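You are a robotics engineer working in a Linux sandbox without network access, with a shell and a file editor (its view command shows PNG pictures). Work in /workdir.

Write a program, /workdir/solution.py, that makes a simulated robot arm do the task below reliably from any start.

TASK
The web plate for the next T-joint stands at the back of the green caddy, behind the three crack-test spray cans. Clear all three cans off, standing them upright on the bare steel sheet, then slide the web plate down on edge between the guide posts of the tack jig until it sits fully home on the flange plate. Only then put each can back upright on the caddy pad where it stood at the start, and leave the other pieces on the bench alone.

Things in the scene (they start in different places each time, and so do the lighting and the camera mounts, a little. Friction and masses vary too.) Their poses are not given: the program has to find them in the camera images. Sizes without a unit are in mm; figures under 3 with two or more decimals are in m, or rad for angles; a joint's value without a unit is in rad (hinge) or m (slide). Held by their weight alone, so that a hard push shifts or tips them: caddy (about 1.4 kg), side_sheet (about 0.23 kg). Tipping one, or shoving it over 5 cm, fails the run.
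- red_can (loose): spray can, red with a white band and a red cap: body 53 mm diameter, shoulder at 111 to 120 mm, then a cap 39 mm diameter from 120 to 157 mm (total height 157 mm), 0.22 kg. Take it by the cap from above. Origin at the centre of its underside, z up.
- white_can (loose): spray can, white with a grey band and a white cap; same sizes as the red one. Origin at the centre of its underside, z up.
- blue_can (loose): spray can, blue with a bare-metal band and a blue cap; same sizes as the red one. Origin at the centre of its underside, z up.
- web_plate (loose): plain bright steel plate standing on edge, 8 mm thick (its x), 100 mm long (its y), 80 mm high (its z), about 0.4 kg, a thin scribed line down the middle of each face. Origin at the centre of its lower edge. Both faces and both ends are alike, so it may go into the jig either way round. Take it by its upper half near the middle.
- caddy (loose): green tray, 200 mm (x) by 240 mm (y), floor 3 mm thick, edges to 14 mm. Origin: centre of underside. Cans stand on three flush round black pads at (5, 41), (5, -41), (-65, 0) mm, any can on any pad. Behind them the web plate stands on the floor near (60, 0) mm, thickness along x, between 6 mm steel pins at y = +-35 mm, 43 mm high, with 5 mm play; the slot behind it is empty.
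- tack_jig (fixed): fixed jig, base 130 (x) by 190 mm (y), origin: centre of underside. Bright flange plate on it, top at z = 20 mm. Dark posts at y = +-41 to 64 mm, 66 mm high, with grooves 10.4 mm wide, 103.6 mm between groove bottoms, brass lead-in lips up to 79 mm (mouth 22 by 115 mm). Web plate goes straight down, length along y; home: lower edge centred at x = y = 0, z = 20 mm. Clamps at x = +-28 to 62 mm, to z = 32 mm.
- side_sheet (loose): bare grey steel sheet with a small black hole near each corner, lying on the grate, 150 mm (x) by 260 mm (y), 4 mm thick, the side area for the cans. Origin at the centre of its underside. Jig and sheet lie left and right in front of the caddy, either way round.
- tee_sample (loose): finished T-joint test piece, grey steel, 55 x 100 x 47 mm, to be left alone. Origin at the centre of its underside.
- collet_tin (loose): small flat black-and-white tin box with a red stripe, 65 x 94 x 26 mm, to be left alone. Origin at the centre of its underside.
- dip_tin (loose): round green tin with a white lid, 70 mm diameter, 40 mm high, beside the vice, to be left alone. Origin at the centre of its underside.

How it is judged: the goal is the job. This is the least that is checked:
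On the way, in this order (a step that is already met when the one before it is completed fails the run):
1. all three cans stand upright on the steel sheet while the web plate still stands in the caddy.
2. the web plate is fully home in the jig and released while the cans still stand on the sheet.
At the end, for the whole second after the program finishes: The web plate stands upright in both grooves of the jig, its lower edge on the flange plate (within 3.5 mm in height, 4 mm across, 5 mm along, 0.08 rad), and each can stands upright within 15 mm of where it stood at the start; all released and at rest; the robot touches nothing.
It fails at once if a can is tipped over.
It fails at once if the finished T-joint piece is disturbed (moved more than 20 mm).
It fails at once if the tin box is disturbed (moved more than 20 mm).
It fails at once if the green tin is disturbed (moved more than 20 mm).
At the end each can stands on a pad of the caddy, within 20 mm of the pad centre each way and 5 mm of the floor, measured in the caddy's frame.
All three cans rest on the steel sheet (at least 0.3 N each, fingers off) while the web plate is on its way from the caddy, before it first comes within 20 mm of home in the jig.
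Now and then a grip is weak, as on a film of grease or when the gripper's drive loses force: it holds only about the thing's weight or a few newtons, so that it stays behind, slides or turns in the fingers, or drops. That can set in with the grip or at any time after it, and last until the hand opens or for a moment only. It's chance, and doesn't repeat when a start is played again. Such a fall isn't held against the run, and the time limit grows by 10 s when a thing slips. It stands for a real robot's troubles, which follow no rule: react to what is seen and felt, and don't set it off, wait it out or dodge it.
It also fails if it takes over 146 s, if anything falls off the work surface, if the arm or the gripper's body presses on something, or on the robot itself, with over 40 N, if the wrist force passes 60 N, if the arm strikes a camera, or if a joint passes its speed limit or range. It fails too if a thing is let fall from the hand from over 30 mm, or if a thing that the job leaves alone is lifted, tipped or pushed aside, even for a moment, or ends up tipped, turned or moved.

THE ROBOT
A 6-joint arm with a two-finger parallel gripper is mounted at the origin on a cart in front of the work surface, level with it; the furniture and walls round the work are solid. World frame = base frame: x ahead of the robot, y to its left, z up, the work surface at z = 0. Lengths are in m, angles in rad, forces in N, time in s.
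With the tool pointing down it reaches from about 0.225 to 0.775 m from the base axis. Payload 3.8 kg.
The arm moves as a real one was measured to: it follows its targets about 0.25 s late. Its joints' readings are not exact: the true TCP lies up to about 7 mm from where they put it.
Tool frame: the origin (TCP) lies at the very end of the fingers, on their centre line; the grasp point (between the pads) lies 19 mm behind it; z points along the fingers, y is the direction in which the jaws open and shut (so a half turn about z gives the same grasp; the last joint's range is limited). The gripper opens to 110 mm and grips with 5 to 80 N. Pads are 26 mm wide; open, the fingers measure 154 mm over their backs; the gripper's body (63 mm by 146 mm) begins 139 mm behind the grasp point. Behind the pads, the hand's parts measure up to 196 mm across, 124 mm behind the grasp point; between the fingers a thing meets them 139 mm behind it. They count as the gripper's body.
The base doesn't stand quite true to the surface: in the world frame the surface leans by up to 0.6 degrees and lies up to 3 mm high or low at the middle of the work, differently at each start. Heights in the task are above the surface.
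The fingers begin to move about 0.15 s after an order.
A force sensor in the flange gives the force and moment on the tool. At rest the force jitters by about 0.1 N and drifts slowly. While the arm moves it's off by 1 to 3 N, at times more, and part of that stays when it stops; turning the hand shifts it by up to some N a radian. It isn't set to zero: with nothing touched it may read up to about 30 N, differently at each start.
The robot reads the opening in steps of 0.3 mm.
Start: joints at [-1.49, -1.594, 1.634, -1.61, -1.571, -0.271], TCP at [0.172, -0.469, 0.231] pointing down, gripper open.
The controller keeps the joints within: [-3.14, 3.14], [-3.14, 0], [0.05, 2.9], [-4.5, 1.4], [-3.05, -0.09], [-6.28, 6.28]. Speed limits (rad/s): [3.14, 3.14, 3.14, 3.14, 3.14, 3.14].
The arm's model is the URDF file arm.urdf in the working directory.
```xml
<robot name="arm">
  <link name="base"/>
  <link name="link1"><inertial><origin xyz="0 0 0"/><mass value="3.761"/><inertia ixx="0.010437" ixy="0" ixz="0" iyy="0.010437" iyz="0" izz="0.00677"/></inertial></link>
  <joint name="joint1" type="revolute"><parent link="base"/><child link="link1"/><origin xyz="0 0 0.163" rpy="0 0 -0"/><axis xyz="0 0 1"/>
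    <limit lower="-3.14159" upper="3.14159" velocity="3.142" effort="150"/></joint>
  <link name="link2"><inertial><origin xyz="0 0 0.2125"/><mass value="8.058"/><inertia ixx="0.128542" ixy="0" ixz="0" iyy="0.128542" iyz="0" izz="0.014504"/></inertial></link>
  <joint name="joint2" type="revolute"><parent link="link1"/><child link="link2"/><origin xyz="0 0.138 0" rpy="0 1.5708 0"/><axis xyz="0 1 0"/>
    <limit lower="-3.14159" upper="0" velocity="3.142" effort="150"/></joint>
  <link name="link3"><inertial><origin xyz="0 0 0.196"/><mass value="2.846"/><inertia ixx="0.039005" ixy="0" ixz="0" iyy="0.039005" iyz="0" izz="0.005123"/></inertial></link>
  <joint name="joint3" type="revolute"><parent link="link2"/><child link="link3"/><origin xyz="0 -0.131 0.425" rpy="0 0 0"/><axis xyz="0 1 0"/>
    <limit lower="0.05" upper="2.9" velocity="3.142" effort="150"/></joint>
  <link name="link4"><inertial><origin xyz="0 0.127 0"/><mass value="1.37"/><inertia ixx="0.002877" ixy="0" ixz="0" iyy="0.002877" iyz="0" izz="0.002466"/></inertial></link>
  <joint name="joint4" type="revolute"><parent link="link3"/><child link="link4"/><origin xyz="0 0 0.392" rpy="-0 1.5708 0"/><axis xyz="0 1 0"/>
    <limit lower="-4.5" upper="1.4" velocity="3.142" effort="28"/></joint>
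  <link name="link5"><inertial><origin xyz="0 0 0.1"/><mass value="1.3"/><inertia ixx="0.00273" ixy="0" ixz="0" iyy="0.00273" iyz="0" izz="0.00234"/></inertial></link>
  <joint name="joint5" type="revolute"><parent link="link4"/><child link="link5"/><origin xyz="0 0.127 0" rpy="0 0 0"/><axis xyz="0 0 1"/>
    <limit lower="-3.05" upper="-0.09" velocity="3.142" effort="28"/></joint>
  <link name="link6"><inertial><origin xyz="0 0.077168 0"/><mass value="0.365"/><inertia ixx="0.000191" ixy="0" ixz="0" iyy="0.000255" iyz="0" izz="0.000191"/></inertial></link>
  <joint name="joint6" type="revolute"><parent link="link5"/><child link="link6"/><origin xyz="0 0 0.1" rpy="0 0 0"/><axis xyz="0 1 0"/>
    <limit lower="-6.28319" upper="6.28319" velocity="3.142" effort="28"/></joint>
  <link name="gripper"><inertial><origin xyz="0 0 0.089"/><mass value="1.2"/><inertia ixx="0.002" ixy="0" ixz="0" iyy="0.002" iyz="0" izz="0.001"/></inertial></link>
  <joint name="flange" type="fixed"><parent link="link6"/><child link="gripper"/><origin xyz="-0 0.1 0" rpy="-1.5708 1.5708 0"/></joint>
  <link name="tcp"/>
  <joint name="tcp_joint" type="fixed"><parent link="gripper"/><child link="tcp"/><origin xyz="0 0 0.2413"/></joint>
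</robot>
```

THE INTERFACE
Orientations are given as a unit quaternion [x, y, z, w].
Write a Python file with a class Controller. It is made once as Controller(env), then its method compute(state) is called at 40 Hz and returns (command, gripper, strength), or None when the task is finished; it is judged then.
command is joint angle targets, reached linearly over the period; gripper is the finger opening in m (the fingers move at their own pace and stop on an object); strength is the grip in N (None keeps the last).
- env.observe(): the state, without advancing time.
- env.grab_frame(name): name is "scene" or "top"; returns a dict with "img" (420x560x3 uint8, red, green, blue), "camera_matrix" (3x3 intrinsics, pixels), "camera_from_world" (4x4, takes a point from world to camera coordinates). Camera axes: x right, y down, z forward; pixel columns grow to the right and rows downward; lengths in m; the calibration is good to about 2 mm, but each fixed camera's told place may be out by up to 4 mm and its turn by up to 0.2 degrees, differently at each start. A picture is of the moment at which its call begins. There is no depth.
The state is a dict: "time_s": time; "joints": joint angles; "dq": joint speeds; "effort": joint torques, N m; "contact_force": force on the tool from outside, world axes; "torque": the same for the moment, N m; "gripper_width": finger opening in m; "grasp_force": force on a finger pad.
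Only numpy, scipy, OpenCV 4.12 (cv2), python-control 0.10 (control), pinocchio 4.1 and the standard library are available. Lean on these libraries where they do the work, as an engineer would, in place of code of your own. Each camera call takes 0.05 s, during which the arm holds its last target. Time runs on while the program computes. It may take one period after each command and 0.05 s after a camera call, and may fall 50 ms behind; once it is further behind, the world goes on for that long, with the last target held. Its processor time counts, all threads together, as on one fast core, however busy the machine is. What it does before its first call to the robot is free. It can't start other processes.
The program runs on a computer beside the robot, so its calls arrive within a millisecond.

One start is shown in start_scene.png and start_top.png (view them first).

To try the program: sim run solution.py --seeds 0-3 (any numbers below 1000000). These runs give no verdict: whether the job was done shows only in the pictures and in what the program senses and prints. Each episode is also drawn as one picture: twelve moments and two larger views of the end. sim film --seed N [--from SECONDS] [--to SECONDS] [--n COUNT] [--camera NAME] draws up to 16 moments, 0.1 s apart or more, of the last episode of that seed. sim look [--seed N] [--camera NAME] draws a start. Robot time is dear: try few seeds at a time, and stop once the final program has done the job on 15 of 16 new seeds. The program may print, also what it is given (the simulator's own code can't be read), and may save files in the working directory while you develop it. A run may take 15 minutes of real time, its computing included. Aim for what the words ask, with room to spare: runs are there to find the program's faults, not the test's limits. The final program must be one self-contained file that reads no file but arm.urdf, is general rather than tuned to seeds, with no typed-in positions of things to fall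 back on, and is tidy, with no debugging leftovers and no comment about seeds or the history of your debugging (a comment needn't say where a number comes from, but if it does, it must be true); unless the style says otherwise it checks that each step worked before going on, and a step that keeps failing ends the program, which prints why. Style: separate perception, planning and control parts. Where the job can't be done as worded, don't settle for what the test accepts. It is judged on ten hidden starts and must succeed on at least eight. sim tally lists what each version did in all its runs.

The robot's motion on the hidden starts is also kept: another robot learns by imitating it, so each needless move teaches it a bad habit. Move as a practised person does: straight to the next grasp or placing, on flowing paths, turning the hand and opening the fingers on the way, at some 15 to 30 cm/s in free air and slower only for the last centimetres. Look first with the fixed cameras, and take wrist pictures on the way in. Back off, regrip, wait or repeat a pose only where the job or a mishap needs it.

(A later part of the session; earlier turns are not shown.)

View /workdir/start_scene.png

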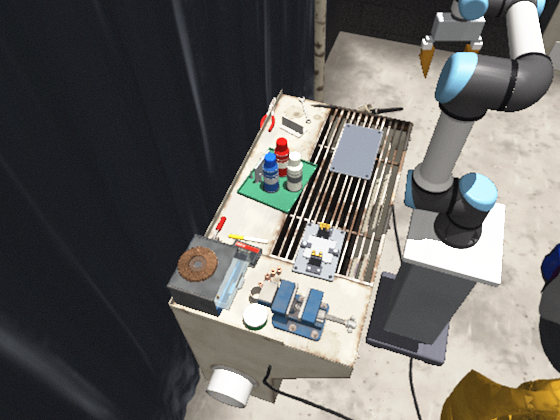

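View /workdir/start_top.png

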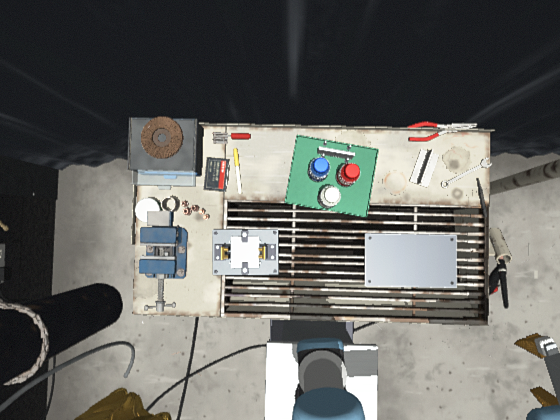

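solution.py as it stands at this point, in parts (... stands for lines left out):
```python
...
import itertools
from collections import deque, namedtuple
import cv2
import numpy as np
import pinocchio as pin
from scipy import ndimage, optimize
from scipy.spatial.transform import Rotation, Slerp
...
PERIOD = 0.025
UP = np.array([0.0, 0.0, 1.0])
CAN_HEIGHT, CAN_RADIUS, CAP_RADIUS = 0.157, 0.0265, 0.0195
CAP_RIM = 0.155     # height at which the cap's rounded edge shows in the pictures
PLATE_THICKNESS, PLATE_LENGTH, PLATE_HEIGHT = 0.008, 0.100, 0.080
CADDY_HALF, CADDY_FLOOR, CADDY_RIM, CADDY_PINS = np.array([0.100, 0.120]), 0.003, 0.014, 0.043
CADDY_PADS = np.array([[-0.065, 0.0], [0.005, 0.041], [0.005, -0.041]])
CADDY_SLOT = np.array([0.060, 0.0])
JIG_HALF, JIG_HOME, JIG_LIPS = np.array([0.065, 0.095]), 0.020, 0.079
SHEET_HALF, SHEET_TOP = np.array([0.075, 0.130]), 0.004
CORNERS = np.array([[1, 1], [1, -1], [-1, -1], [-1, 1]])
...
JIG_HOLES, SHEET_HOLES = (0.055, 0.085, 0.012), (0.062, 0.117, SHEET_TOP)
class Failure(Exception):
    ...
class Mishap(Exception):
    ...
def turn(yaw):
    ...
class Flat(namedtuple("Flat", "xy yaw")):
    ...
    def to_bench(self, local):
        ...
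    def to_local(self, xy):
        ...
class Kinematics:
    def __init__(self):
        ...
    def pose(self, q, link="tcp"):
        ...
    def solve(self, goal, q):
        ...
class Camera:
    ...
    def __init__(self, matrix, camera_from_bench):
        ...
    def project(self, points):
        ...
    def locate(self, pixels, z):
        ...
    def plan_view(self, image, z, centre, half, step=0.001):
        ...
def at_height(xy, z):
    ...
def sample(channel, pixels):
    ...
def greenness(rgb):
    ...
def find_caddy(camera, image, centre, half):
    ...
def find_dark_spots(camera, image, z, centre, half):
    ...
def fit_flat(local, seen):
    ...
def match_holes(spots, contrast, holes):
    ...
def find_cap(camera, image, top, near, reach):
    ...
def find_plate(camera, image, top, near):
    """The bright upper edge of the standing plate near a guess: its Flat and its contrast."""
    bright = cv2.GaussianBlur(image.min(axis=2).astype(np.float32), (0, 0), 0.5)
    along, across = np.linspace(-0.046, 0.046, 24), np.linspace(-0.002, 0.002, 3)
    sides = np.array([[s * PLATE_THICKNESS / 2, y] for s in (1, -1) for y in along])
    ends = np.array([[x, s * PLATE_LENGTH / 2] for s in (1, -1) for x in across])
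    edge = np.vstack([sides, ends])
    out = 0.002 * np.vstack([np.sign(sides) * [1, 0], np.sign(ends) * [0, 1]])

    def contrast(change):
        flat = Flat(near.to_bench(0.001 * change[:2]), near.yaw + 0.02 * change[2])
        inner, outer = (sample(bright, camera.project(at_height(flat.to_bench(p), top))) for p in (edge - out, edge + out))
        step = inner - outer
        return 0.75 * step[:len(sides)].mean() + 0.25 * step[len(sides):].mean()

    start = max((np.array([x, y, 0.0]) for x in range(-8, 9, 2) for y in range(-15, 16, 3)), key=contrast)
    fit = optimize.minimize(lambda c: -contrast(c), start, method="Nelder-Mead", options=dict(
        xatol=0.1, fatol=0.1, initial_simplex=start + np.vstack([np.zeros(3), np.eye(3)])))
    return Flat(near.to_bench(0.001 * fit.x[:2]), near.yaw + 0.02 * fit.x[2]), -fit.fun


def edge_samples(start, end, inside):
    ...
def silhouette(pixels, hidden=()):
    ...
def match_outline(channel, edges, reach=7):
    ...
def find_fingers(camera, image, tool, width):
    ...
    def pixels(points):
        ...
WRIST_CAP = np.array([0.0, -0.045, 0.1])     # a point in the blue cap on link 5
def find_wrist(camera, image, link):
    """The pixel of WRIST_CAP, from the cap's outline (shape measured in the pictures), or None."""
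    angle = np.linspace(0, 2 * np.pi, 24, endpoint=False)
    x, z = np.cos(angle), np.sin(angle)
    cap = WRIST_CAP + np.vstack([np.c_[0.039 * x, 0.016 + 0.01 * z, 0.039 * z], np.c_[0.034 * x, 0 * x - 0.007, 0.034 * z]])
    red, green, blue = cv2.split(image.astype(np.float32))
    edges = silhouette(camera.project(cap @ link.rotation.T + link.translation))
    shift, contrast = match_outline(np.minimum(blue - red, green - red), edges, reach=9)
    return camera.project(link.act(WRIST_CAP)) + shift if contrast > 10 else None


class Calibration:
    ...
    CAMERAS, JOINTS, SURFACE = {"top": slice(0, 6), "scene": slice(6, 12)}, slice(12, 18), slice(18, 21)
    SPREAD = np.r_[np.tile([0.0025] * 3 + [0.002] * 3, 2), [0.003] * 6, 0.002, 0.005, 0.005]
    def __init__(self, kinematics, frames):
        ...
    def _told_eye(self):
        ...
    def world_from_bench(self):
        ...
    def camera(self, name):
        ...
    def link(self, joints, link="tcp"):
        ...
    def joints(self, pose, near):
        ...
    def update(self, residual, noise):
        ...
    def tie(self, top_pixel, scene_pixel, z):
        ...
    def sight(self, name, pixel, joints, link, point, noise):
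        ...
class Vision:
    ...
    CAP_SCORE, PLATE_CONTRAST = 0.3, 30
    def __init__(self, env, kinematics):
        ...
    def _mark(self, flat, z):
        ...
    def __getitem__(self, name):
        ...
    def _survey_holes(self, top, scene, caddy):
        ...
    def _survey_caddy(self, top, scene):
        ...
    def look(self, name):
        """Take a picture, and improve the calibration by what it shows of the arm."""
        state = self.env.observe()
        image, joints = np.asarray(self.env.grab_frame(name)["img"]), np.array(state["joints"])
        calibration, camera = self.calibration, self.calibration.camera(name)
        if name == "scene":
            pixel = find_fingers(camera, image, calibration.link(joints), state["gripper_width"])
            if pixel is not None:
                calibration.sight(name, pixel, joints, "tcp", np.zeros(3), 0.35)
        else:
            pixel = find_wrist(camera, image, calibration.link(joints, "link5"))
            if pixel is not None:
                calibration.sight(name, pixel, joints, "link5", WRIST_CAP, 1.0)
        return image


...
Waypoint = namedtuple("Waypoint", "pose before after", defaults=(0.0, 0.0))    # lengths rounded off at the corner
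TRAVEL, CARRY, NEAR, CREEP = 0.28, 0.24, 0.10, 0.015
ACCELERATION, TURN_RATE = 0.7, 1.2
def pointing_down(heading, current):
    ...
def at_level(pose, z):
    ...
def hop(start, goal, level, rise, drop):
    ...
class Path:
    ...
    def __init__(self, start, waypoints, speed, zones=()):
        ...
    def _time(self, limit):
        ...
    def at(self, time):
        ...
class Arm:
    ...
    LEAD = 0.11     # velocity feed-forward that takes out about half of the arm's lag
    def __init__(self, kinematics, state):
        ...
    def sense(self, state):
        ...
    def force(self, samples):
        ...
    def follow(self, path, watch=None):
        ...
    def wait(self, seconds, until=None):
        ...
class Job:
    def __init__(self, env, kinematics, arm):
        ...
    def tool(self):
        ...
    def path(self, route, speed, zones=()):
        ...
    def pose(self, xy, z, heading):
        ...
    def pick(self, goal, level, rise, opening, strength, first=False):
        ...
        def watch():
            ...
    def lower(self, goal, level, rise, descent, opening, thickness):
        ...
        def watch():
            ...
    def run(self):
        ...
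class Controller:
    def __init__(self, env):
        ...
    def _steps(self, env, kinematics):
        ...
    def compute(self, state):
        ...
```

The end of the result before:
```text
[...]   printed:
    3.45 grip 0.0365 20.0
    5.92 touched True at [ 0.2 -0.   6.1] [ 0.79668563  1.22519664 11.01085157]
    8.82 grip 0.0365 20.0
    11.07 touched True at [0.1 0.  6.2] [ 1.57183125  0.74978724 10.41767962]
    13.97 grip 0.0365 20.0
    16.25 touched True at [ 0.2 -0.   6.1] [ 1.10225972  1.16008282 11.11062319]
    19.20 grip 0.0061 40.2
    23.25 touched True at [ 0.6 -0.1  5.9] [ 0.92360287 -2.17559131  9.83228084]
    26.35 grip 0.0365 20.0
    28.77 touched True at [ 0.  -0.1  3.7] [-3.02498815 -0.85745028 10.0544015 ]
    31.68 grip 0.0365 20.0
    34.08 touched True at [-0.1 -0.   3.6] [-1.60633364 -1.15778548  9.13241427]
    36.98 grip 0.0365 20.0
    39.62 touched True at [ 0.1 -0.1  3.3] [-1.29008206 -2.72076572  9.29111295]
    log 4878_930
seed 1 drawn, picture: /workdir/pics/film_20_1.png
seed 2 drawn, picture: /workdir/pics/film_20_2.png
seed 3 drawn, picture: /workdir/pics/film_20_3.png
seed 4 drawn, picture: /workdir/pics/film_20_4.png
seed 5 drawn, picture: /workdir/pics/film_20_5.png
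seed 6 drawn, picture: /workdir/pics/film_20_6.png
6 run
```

```bash
cd /workdir; cat > dev/rp.py <<'E'
import sys,pickle,glob,numpy as np,cv2
sys.path.insert(0,'.')
import solution as S
from scipy import optimize
np.set_printoptions(precision=1,suppress=True,linewidth=220)
class Env:
    def __init__(s,fr): s.fr=fr;s.i=0
    def grab_frame(s,n): s.i+=1;assert s.fr[s.i-1][0]==n;return s.fr[s.i-1][2]
    def observe(s): return s.fr[s.i][1]
K=S.Kinematics()
def replay(f):
    log,fr=pickle.load(open(f,'rb'));e=Env(fr);v=S.Vision(e,K)
    for n,st,_ in fr[2:]: v.look(n)
    return v,log,fr
if __name__=='__main__':
  W=[]
  for f in sorted(glob.glob('dev/log_*.pkl')):
    v,log,fr=replay(f);c=v.calibration;print(f,'sheet y',v['sheet'].xy[1].round(2),c.errors*1000);r={'f':[],'w':[],'ft':[]}
    for n,st,im in fr[2:]:
        cam=c.camera(n);q=np.array(st['joints']);T=c.link(q)
        if n=='scene':
            p=S.find_fingers(cam,im['img'],T,st['gripper_width']);r['f'].append(p-cam.project(T.translation) if p is not None else [np.nan]*2)
        else:
            L=c.link(q,'link5');p=S.find_wrist(cam,im['img'],L);r['w'].append(p-cam.project(L.act(S.WRIST_CAP)) if p is not None else [np.nan]*2)
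            if p is not None: W.append((cam,L,im['img'],p-cam.project(L.act(S.WRIST_CAP))))
            if T.translation[1]<-.18:
                p=S.find_fingers(cam,im['img'],T,st['gripper_width']);r['ft'].append(p-cam.project(T.translation) if p is not None else [np.nan]*2)
    for k in r: print(k,np.array(r[k]).T)
  pickle.dump(W,open('dev/W.pkl','wb'))
E
python dev/rp.py; cat > dev/wf.py <<'E'
from rp import *
W=pickle.load(open('dev/W.pkl','rb'))[::3];ch=[]
for w in W:
    r,g,b=cv2.split(w[2].astype('f4'));ch.append(cv2.GaussianBlur(np.minimum(b-r,g-r),(0,0),.6))
a=np.linspace(0,2*np.pi,24,endpoint=False);x,z=np.cos(a),np.sin(a)
def ed(p,w):
    r1,h1,k,r2=p*1e-3;cap=S.WRIST_CAP+np.vstack([np.c_[r1*x,h1+k*z,r1*z],np.c_[r2*x,0*x-.007,r2*z]]);return S.silhouette(w[0].project(cap@w[1].rotation.T+w[1].translation))
def sc(c,e,s): pts=e[:,:2]+s;return np.average(S.sample(c,pts-.7*e[:,2:4])-S.sample(c,pts+.7*e[:,2:4]),weights=e[:,4])
p=np.array([39,16,10,34.]);sh=[w[3] for w in W]
for it in range(4):
    r=optimize.minimize(lambda p:-np.mean([sc(c,ed(p,w),s) for c,w,s in zip(ch,W,sh)]),p,method='Nelder-Mead',options=dict(xatol=.1,fatol=.01));p=r.x;print(p,r.fun)
    sh=[optimize.minimize(lambda s:-sc(c,e,s),s,method='Nelder-Mead',options=dict(xatol=.02,fatol=.01,initial_simplex=s+.3*np.array([[0,0],[1,0],[0,1]]))).x for c,e,s in zip(ch,[ed(p,w) for w in W],sh)]
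ims=[]
for w,s in list(zip(W,sh))[:12]:
    P=ed(p,w)[:,:2]+s;o=P.mean(0).astype(int)-35
    im=cv2.resize(w[2][o[1]:o[1]+70,o[0]:o[0]+70],(420,420),interpolation=cv2.INTER_CUBIC)
    for q in P[::2]: cv2.circle(im,tuple(((q-o+.5)*6-.5).round().astype(int)),1,(255,0,255),-1)
    ims.append(im)
cv2.imwrite('dev/a.png',np.vstack([np.hstack(ims[i*4:i*4+4]) for i in range(3)])[...,::-1])
E
python dev/wf.py
```

View /workdir/dev/a.png

```text
dev/log_4696_1028.pkl sheet y 0.24 [-0.   0.5  1.4 -0.3 -0.8  0.8 -1.4 -0.6  2.  -0.  -1.6 -2.4  2.   2.3  3.5  1.9  1.3  0.   0.2  1.4  3. ]
f [[-0.1  0.  -0.1  0.   0.   0.1  0.   0.  -0.2  0.1  0.1  0.1 -0.1  0.1 -0.1  0.2]
 [ 0.2 -0.1 -0.2 -0.2  0.   0.3  0.1  0.2 -0.2  0.   0.3 -0.1 -0.2  0.  -0.2 -0.1]]
w [[-0.2 -0.3  0.2  0.2  0.  -0.1  0.2  0.1 -0.1  0.2  0.   0.   0.1  0.3 -0.2]
 [ 0.2  0.1  0.  -0.1 -0.1  0.1 -0.2  0.1  0.1 -0.2  0.  -0.1  0.  -0.1  0. ]]
ft [[-0.1]
 [ 0.2]]
dev/log_4759_995.pkl sheet y -0.23 [-0.2 -1.7 -1.3  1.  -0.8  0.4  0.   3.3  1.9 -3.6 -0.9 -0.8  2.9  1.8  3.5  1.7  3.3 -0.   0.2  3.5  2.2]
f [[ 0.2  0.  -0.1  0.  -0.2  0.  -0.2  0.   0.2 -0.1  0.   0.   0.  -0.1  0.1  0. ]
 [-0.1  0.   0.   0.   0.1  0.   0.1  0.   0.1  0.2  0.   0.2  0.  -0.1  0.1  0. ]]
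w [[ 0.2  0.1 -0.2  0.2 -0.1  0.2 -0.1  0.  -0.2 -0.2  0.2 -0.1  0.2 -0.2  0.2]
 [ 0.4  0.   0.  -0.1 -0.2 -0.2 -0.1 -0.1  0.1 -0.2 -0.2 -0.2 -0.1  0.1  0.1]]
ft [[ 0.7 -0.2 -0.2  0.  -0.1]
 [ 0.4  0.   0.   0.2  0. ]]
dev/log_4802_1045.pkl sheet y -0.23 [ 1.5 -0.7  0.  -0.6  1.3 -0.7 -0.7 -0.2  0.4  0.5 -1.  -1.3  2.9  1.4  1.4  1.9  1.2  0.  -0.8  2.2 -0.2]
f [[ 0.1  0.2 -0.1 -0.1 -0.2  0.2 -0.2  0.2  0.1  0.   0.1 -0.1 -0.1 -0.1  0.1  0.2]
 [ 0.2 -0.1 -0.2  0.1 -0.1  0.2  0.   0.1  0.2  0.   0.1  0.1  0.1 -0.2 -0.2 -0.2]]
w [[-0.2  0.1 -0.2 -0.1  0.   0.   0.1 -0.1  0.   0.1  0.   0.   0.  -0.2  0.1]
 [-0.1 -0.1 -0.1 -0.2 -0.1 -0.3  0.1 -0.1  0.1  0.1 -0.2  0.  -0.2 -0.1 -0.1]]
ft [[ 0.  -0.3 -0.3 -0.3 -0.3]
 [ 0.1  0.1  0.2  0.2  0. ]]
dev/log_4878_930.pkl sheet y -0.25 [ 1.2 -0.2 -1.5 -0.2 -0.9 -0.7 -1.6 -0.1  1.4  0.5 -1.  -1.5  2.2  3.3  1.9  0.9  3.7 -0.   1.6  1.7  3.3]
f [[ 0.   0.2 -0.1  0.1 -0.1  0.  -0.2  0.   0.1 -0.1 -0.1  0.   0.1  0.   0.   0. ]
 [ 0.1  0.  -0.2  0.1  0.1  0.1  0.1  0.1  0.1  0.2  0.1 -0.1  0.1 -0.2  0.   0. ]]
w [[-0.2  0.2  0.   0.1  0.2  0.1  0.2  0.1  0.2  0.2  0.1  0.2  0.2 -0.1  0.2]
 [ 0.  -0.1 -0.2 -0.1  0.1 -0.2  0.2 -0.2  0.3  0.2 -0.1  0.  -0.2 -0.2  0.1]]
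ft [[ nan  0.1  0.2  0.3  0.3]
 [ nan -0.2 -0.1 -0.1 -0.3]]
dev/log_4918_1195.pkl sheet y 0.23 [-0.2 -1.7 -1.6  0.8 -1.4  0.4  2.9  1.4  0.9 -1.5  2.  -0.5  1.2  2.2  4.   2.5  2.3 -0.   1.2  1.9  2.6]
f [[ 0.1  0.1  0.  -0.1 -0.1  0.   0.  -0.1 -0.1  0.1 -0.1  0.1 -0.1  0.1  0.   0. ]
 [-0.1  0.2  0.   0.2  0.   0.   0.   0.   0.2  0.  -0.2  0.1 -0.1  0.1  0.   0. ]]
w [[-0.1  0.2 -0.2  0.   0.1  0.2  0.3  0.1  0.1  0.3  0.1  0.1  0.1 -0.2  0.2]
 [ 0.1 -0.1  0.2 -0.2 -0.1 -0.1 -0.1  0.   0.2 -0.2 -0.1  0.  -0.2  0.1 -0.1]]
ft [[0.1]
 [0.1]]
dev/log_5035_1164.pkl sheet y 0.24 [ 0.   2.3  1.7 -1.5 -1.8  2.1  0.4  0.1  0.3  0.8 -0.2 -3.2  2.2  2.4  4.8  2.4  2.7 -0.   1.1 -2.1  5.3]
f [[ 0.   0.1  0.1  0.  -0.1  0.  -0.1  0.  -0.2  0.2  0.   0.1 -0.1  0.2  0.1  0.2]
 [ 0.2  0.   0.2  0.1 -0.1  0.1 -0.1  0.1  0.  -0.1  0.1  0.   0.   0.  -0.1  0.1]]
w [[-0.3 -0.1  0.1  0.1 -0.2  0.   0.8  0.   0.   0.8  0.  -0.2 -0.1  0.2  0. ]
 [ 0.4  0.  -0.1 -0.1  0.  -0.1  0.1  0.   0.2  0.   0.  -0.1 -0.1 -0.1  0.1]]
ft [[nan 0.2]
 [nan 0.2]]
dev/log_5050_1163.pkl sheet y -0.24 [-1.5  1.2  0.5 -1.1 -2.8  0.5 -1.4  1.8  2.9 -1.4 -1.4 -1.   2.   1.9  4.1  1.2  1.8 -0.   0.4  0.8  5.5]
f [[ 0.1  0.1  0.   0.2 -0.1  0.1 -0.2  0.1 -0.2  0.1  0.   0.  -0.2 -0.1  0.   0.1]
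 [ 0.1 -0.1 -0.1  0.2  0.2  0.1 -0.1  0.  -0.1  0.1  0.1  0.2  0.1 -0.1 -0.2  0. ]]
w [[ 0.2  0.3 -0.5  0.2 -0.2  0.1  0.2  0.1  0.1  0.2  0.2 -0.1  0.1 -0.4  0.1]
 [ 0.2  0.1 -0.1 -0.1 -0.2 -0.1  0.2  0.   0.1  0.2 -0.1 -0.2  0.  -0.1  0.2]]
ft [[-0.2  0.   0.  -0.2]
 [-0.1  0.   0.  -0.2]]
[39.2 23.1 17.1 34.6] -25.978487909418874
[39.2 23.5 17.6 34.7] -26.239283539829106
[39.1 23.5 18.  34.8] -26.296379049742928
[39.1 23.4 18.1 34.9] -26.336964405717513
```

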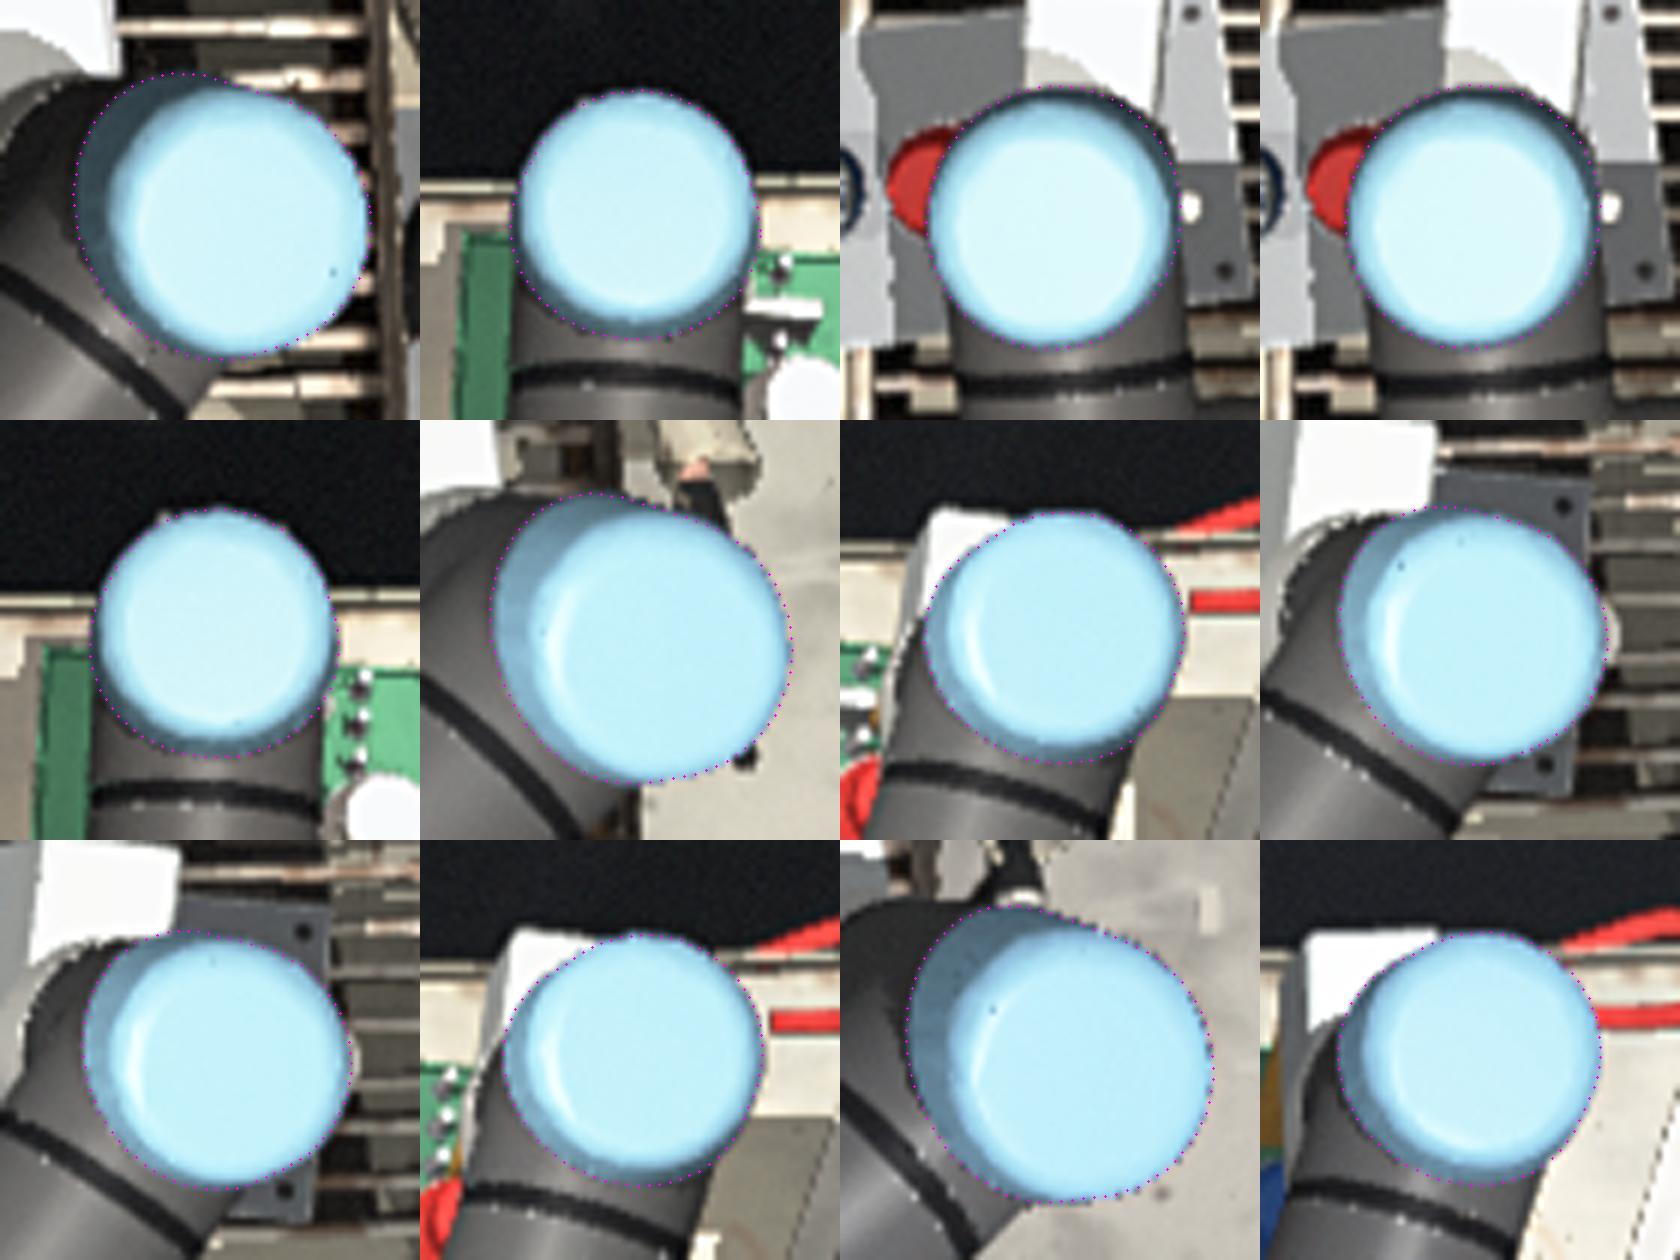

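```bash
cd /workdir; sed -i 's/0.039 \* x, 0.016 + 0.01 \* z, 0.039 \* z\], np.c_\[0.034 \* x, 0 \* x - 0.007, 0.034 \* z/0.039 * x, 0.0235 + 0.018 * z, 0.039 * z], np.c_[0.035 * x, np.full(24, -0.007), 0.035 * z/; s/WRIST_CAP, 1.0)/WRIST_CAP, 0.5)/' solution.py; cat > dev/pj.py <<'E'
from rp import *
ims=[]
for f in sorted(glob.glob('dev/log_*.pkl')):
    v,log,fr=replay(f);c=v.calibration;cam=c.camera('scene');sc=[x for x in fr[2:] if x[0]=='scene'];j=v['jig'];row=[]
    for k in(6,8,9):
        im=sc[k][2]['img'];tgt=(v['plate'],.083) if k==6 else (j,.1)
        o=cam.project(S.at_height(tgt[0].xy,tgt[1]-.02)).astype(int)-30;p,ct=S.find_plate(cam,im,tgt[1],tgt[0])
        print(k,1000*tgt[0].to_local(p.xy),round(ct),end=' | ')
        row.append(cv2.resize(im[o[1]:o[1]+60,o[0]:o[0]+60],(270,270),interpolation=cv2.INTER_CUBIC))
    print('empty',round(S.find_plate(cam,sc[3][2]['img'],.1,j)[1]),round(S.find_plate(cam,sc[9][2]['img'],.083,v['plate'])[1]), 'top',round(S.find_plate(c.camera('top'),fr[0][2]['img'],.1,j)[1]))
    ims.append(np.vstack(row))
    s=v['sheet'];im=sc[7][2]['img']
    print('   caps',[ '%.2f'%S.find_cap(cam,im,.159,s.to_bench([0,y]),.01)[1] for y in(-.075,0,.075)],'false',['%.2f'%S.find_cap(cam,sc[k][2]['img'],.157,xy,r)[1] for k,xy,r in((8,v['caddy'].xy,.1),(8,j.xy,.1),(0,s.xy,.12))])
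cv2.imwrite('dev/a.png',np.hstack(ims)[...,::-1])
E
python dev/pj.py
```

View /workdir/dev/a.png

```text
6 [-0.  -0.8] 90 | 8 [ 1.3 -1.4] 68 | 9 [ -5.  -14.1] 16 | empty 26 14 top 30
   caps ['0.91', '0.79', '0.77'] false ['0.43', '0.38', '0.34']
6 [-0.4  0.3] 57 | 8 [ 0.5 -9.8] 42 | 9 [-1.4 -6.9] 74 | empty 37 30 top 27
   caps ['0.55', '0.42', '0.74'] false ['0.40', '0.40', '0.47']
6 [0.5 0.2] 76 | 8 [0.4 1.8] 56 | 9 [-1.8  1.3] 81 | empty 31 9 top 27
   caps ['0.76', '0.67', '0.72'] false ['0.43', '0.37', '0.34']
6 [-0.4  1.6] 81 | 8 [ 0.4 -1.9] 80 | 9 [-0.1 -2.2] 83 | empty 9 11 top 14
   caps ['0.80', '0.67', '0.77'] false ['0.43', '0.41', '0.35']
6 [-0.5  1.1] 43 | 8 [1.2 3.4] 57 | 9 [ -3.5 -41.3] 15 | empty 45 29 top 23
   caps ['0.81', '0.77', '0.75'] false ['0.43', '0.48', '0.31']
6 [-0.4  0.9] 73 | 8 [1.9 1. ] 33 | 9 [ 10.7 -22.7] 16 | empty 21 13 top 25
   caps ['0.75', '0.74', '0.87'] false ['0.41', '0.46', '0.50']
6 [-0.1  1.2] 81 | 8 [  1.7 -10.7] 72 | 9 [0.6 0.4] 82 | empty 19 10 top 21
   caps ['0.74', '0.72', '0.77'] false ['0.44', '0.41', '0.45']
```

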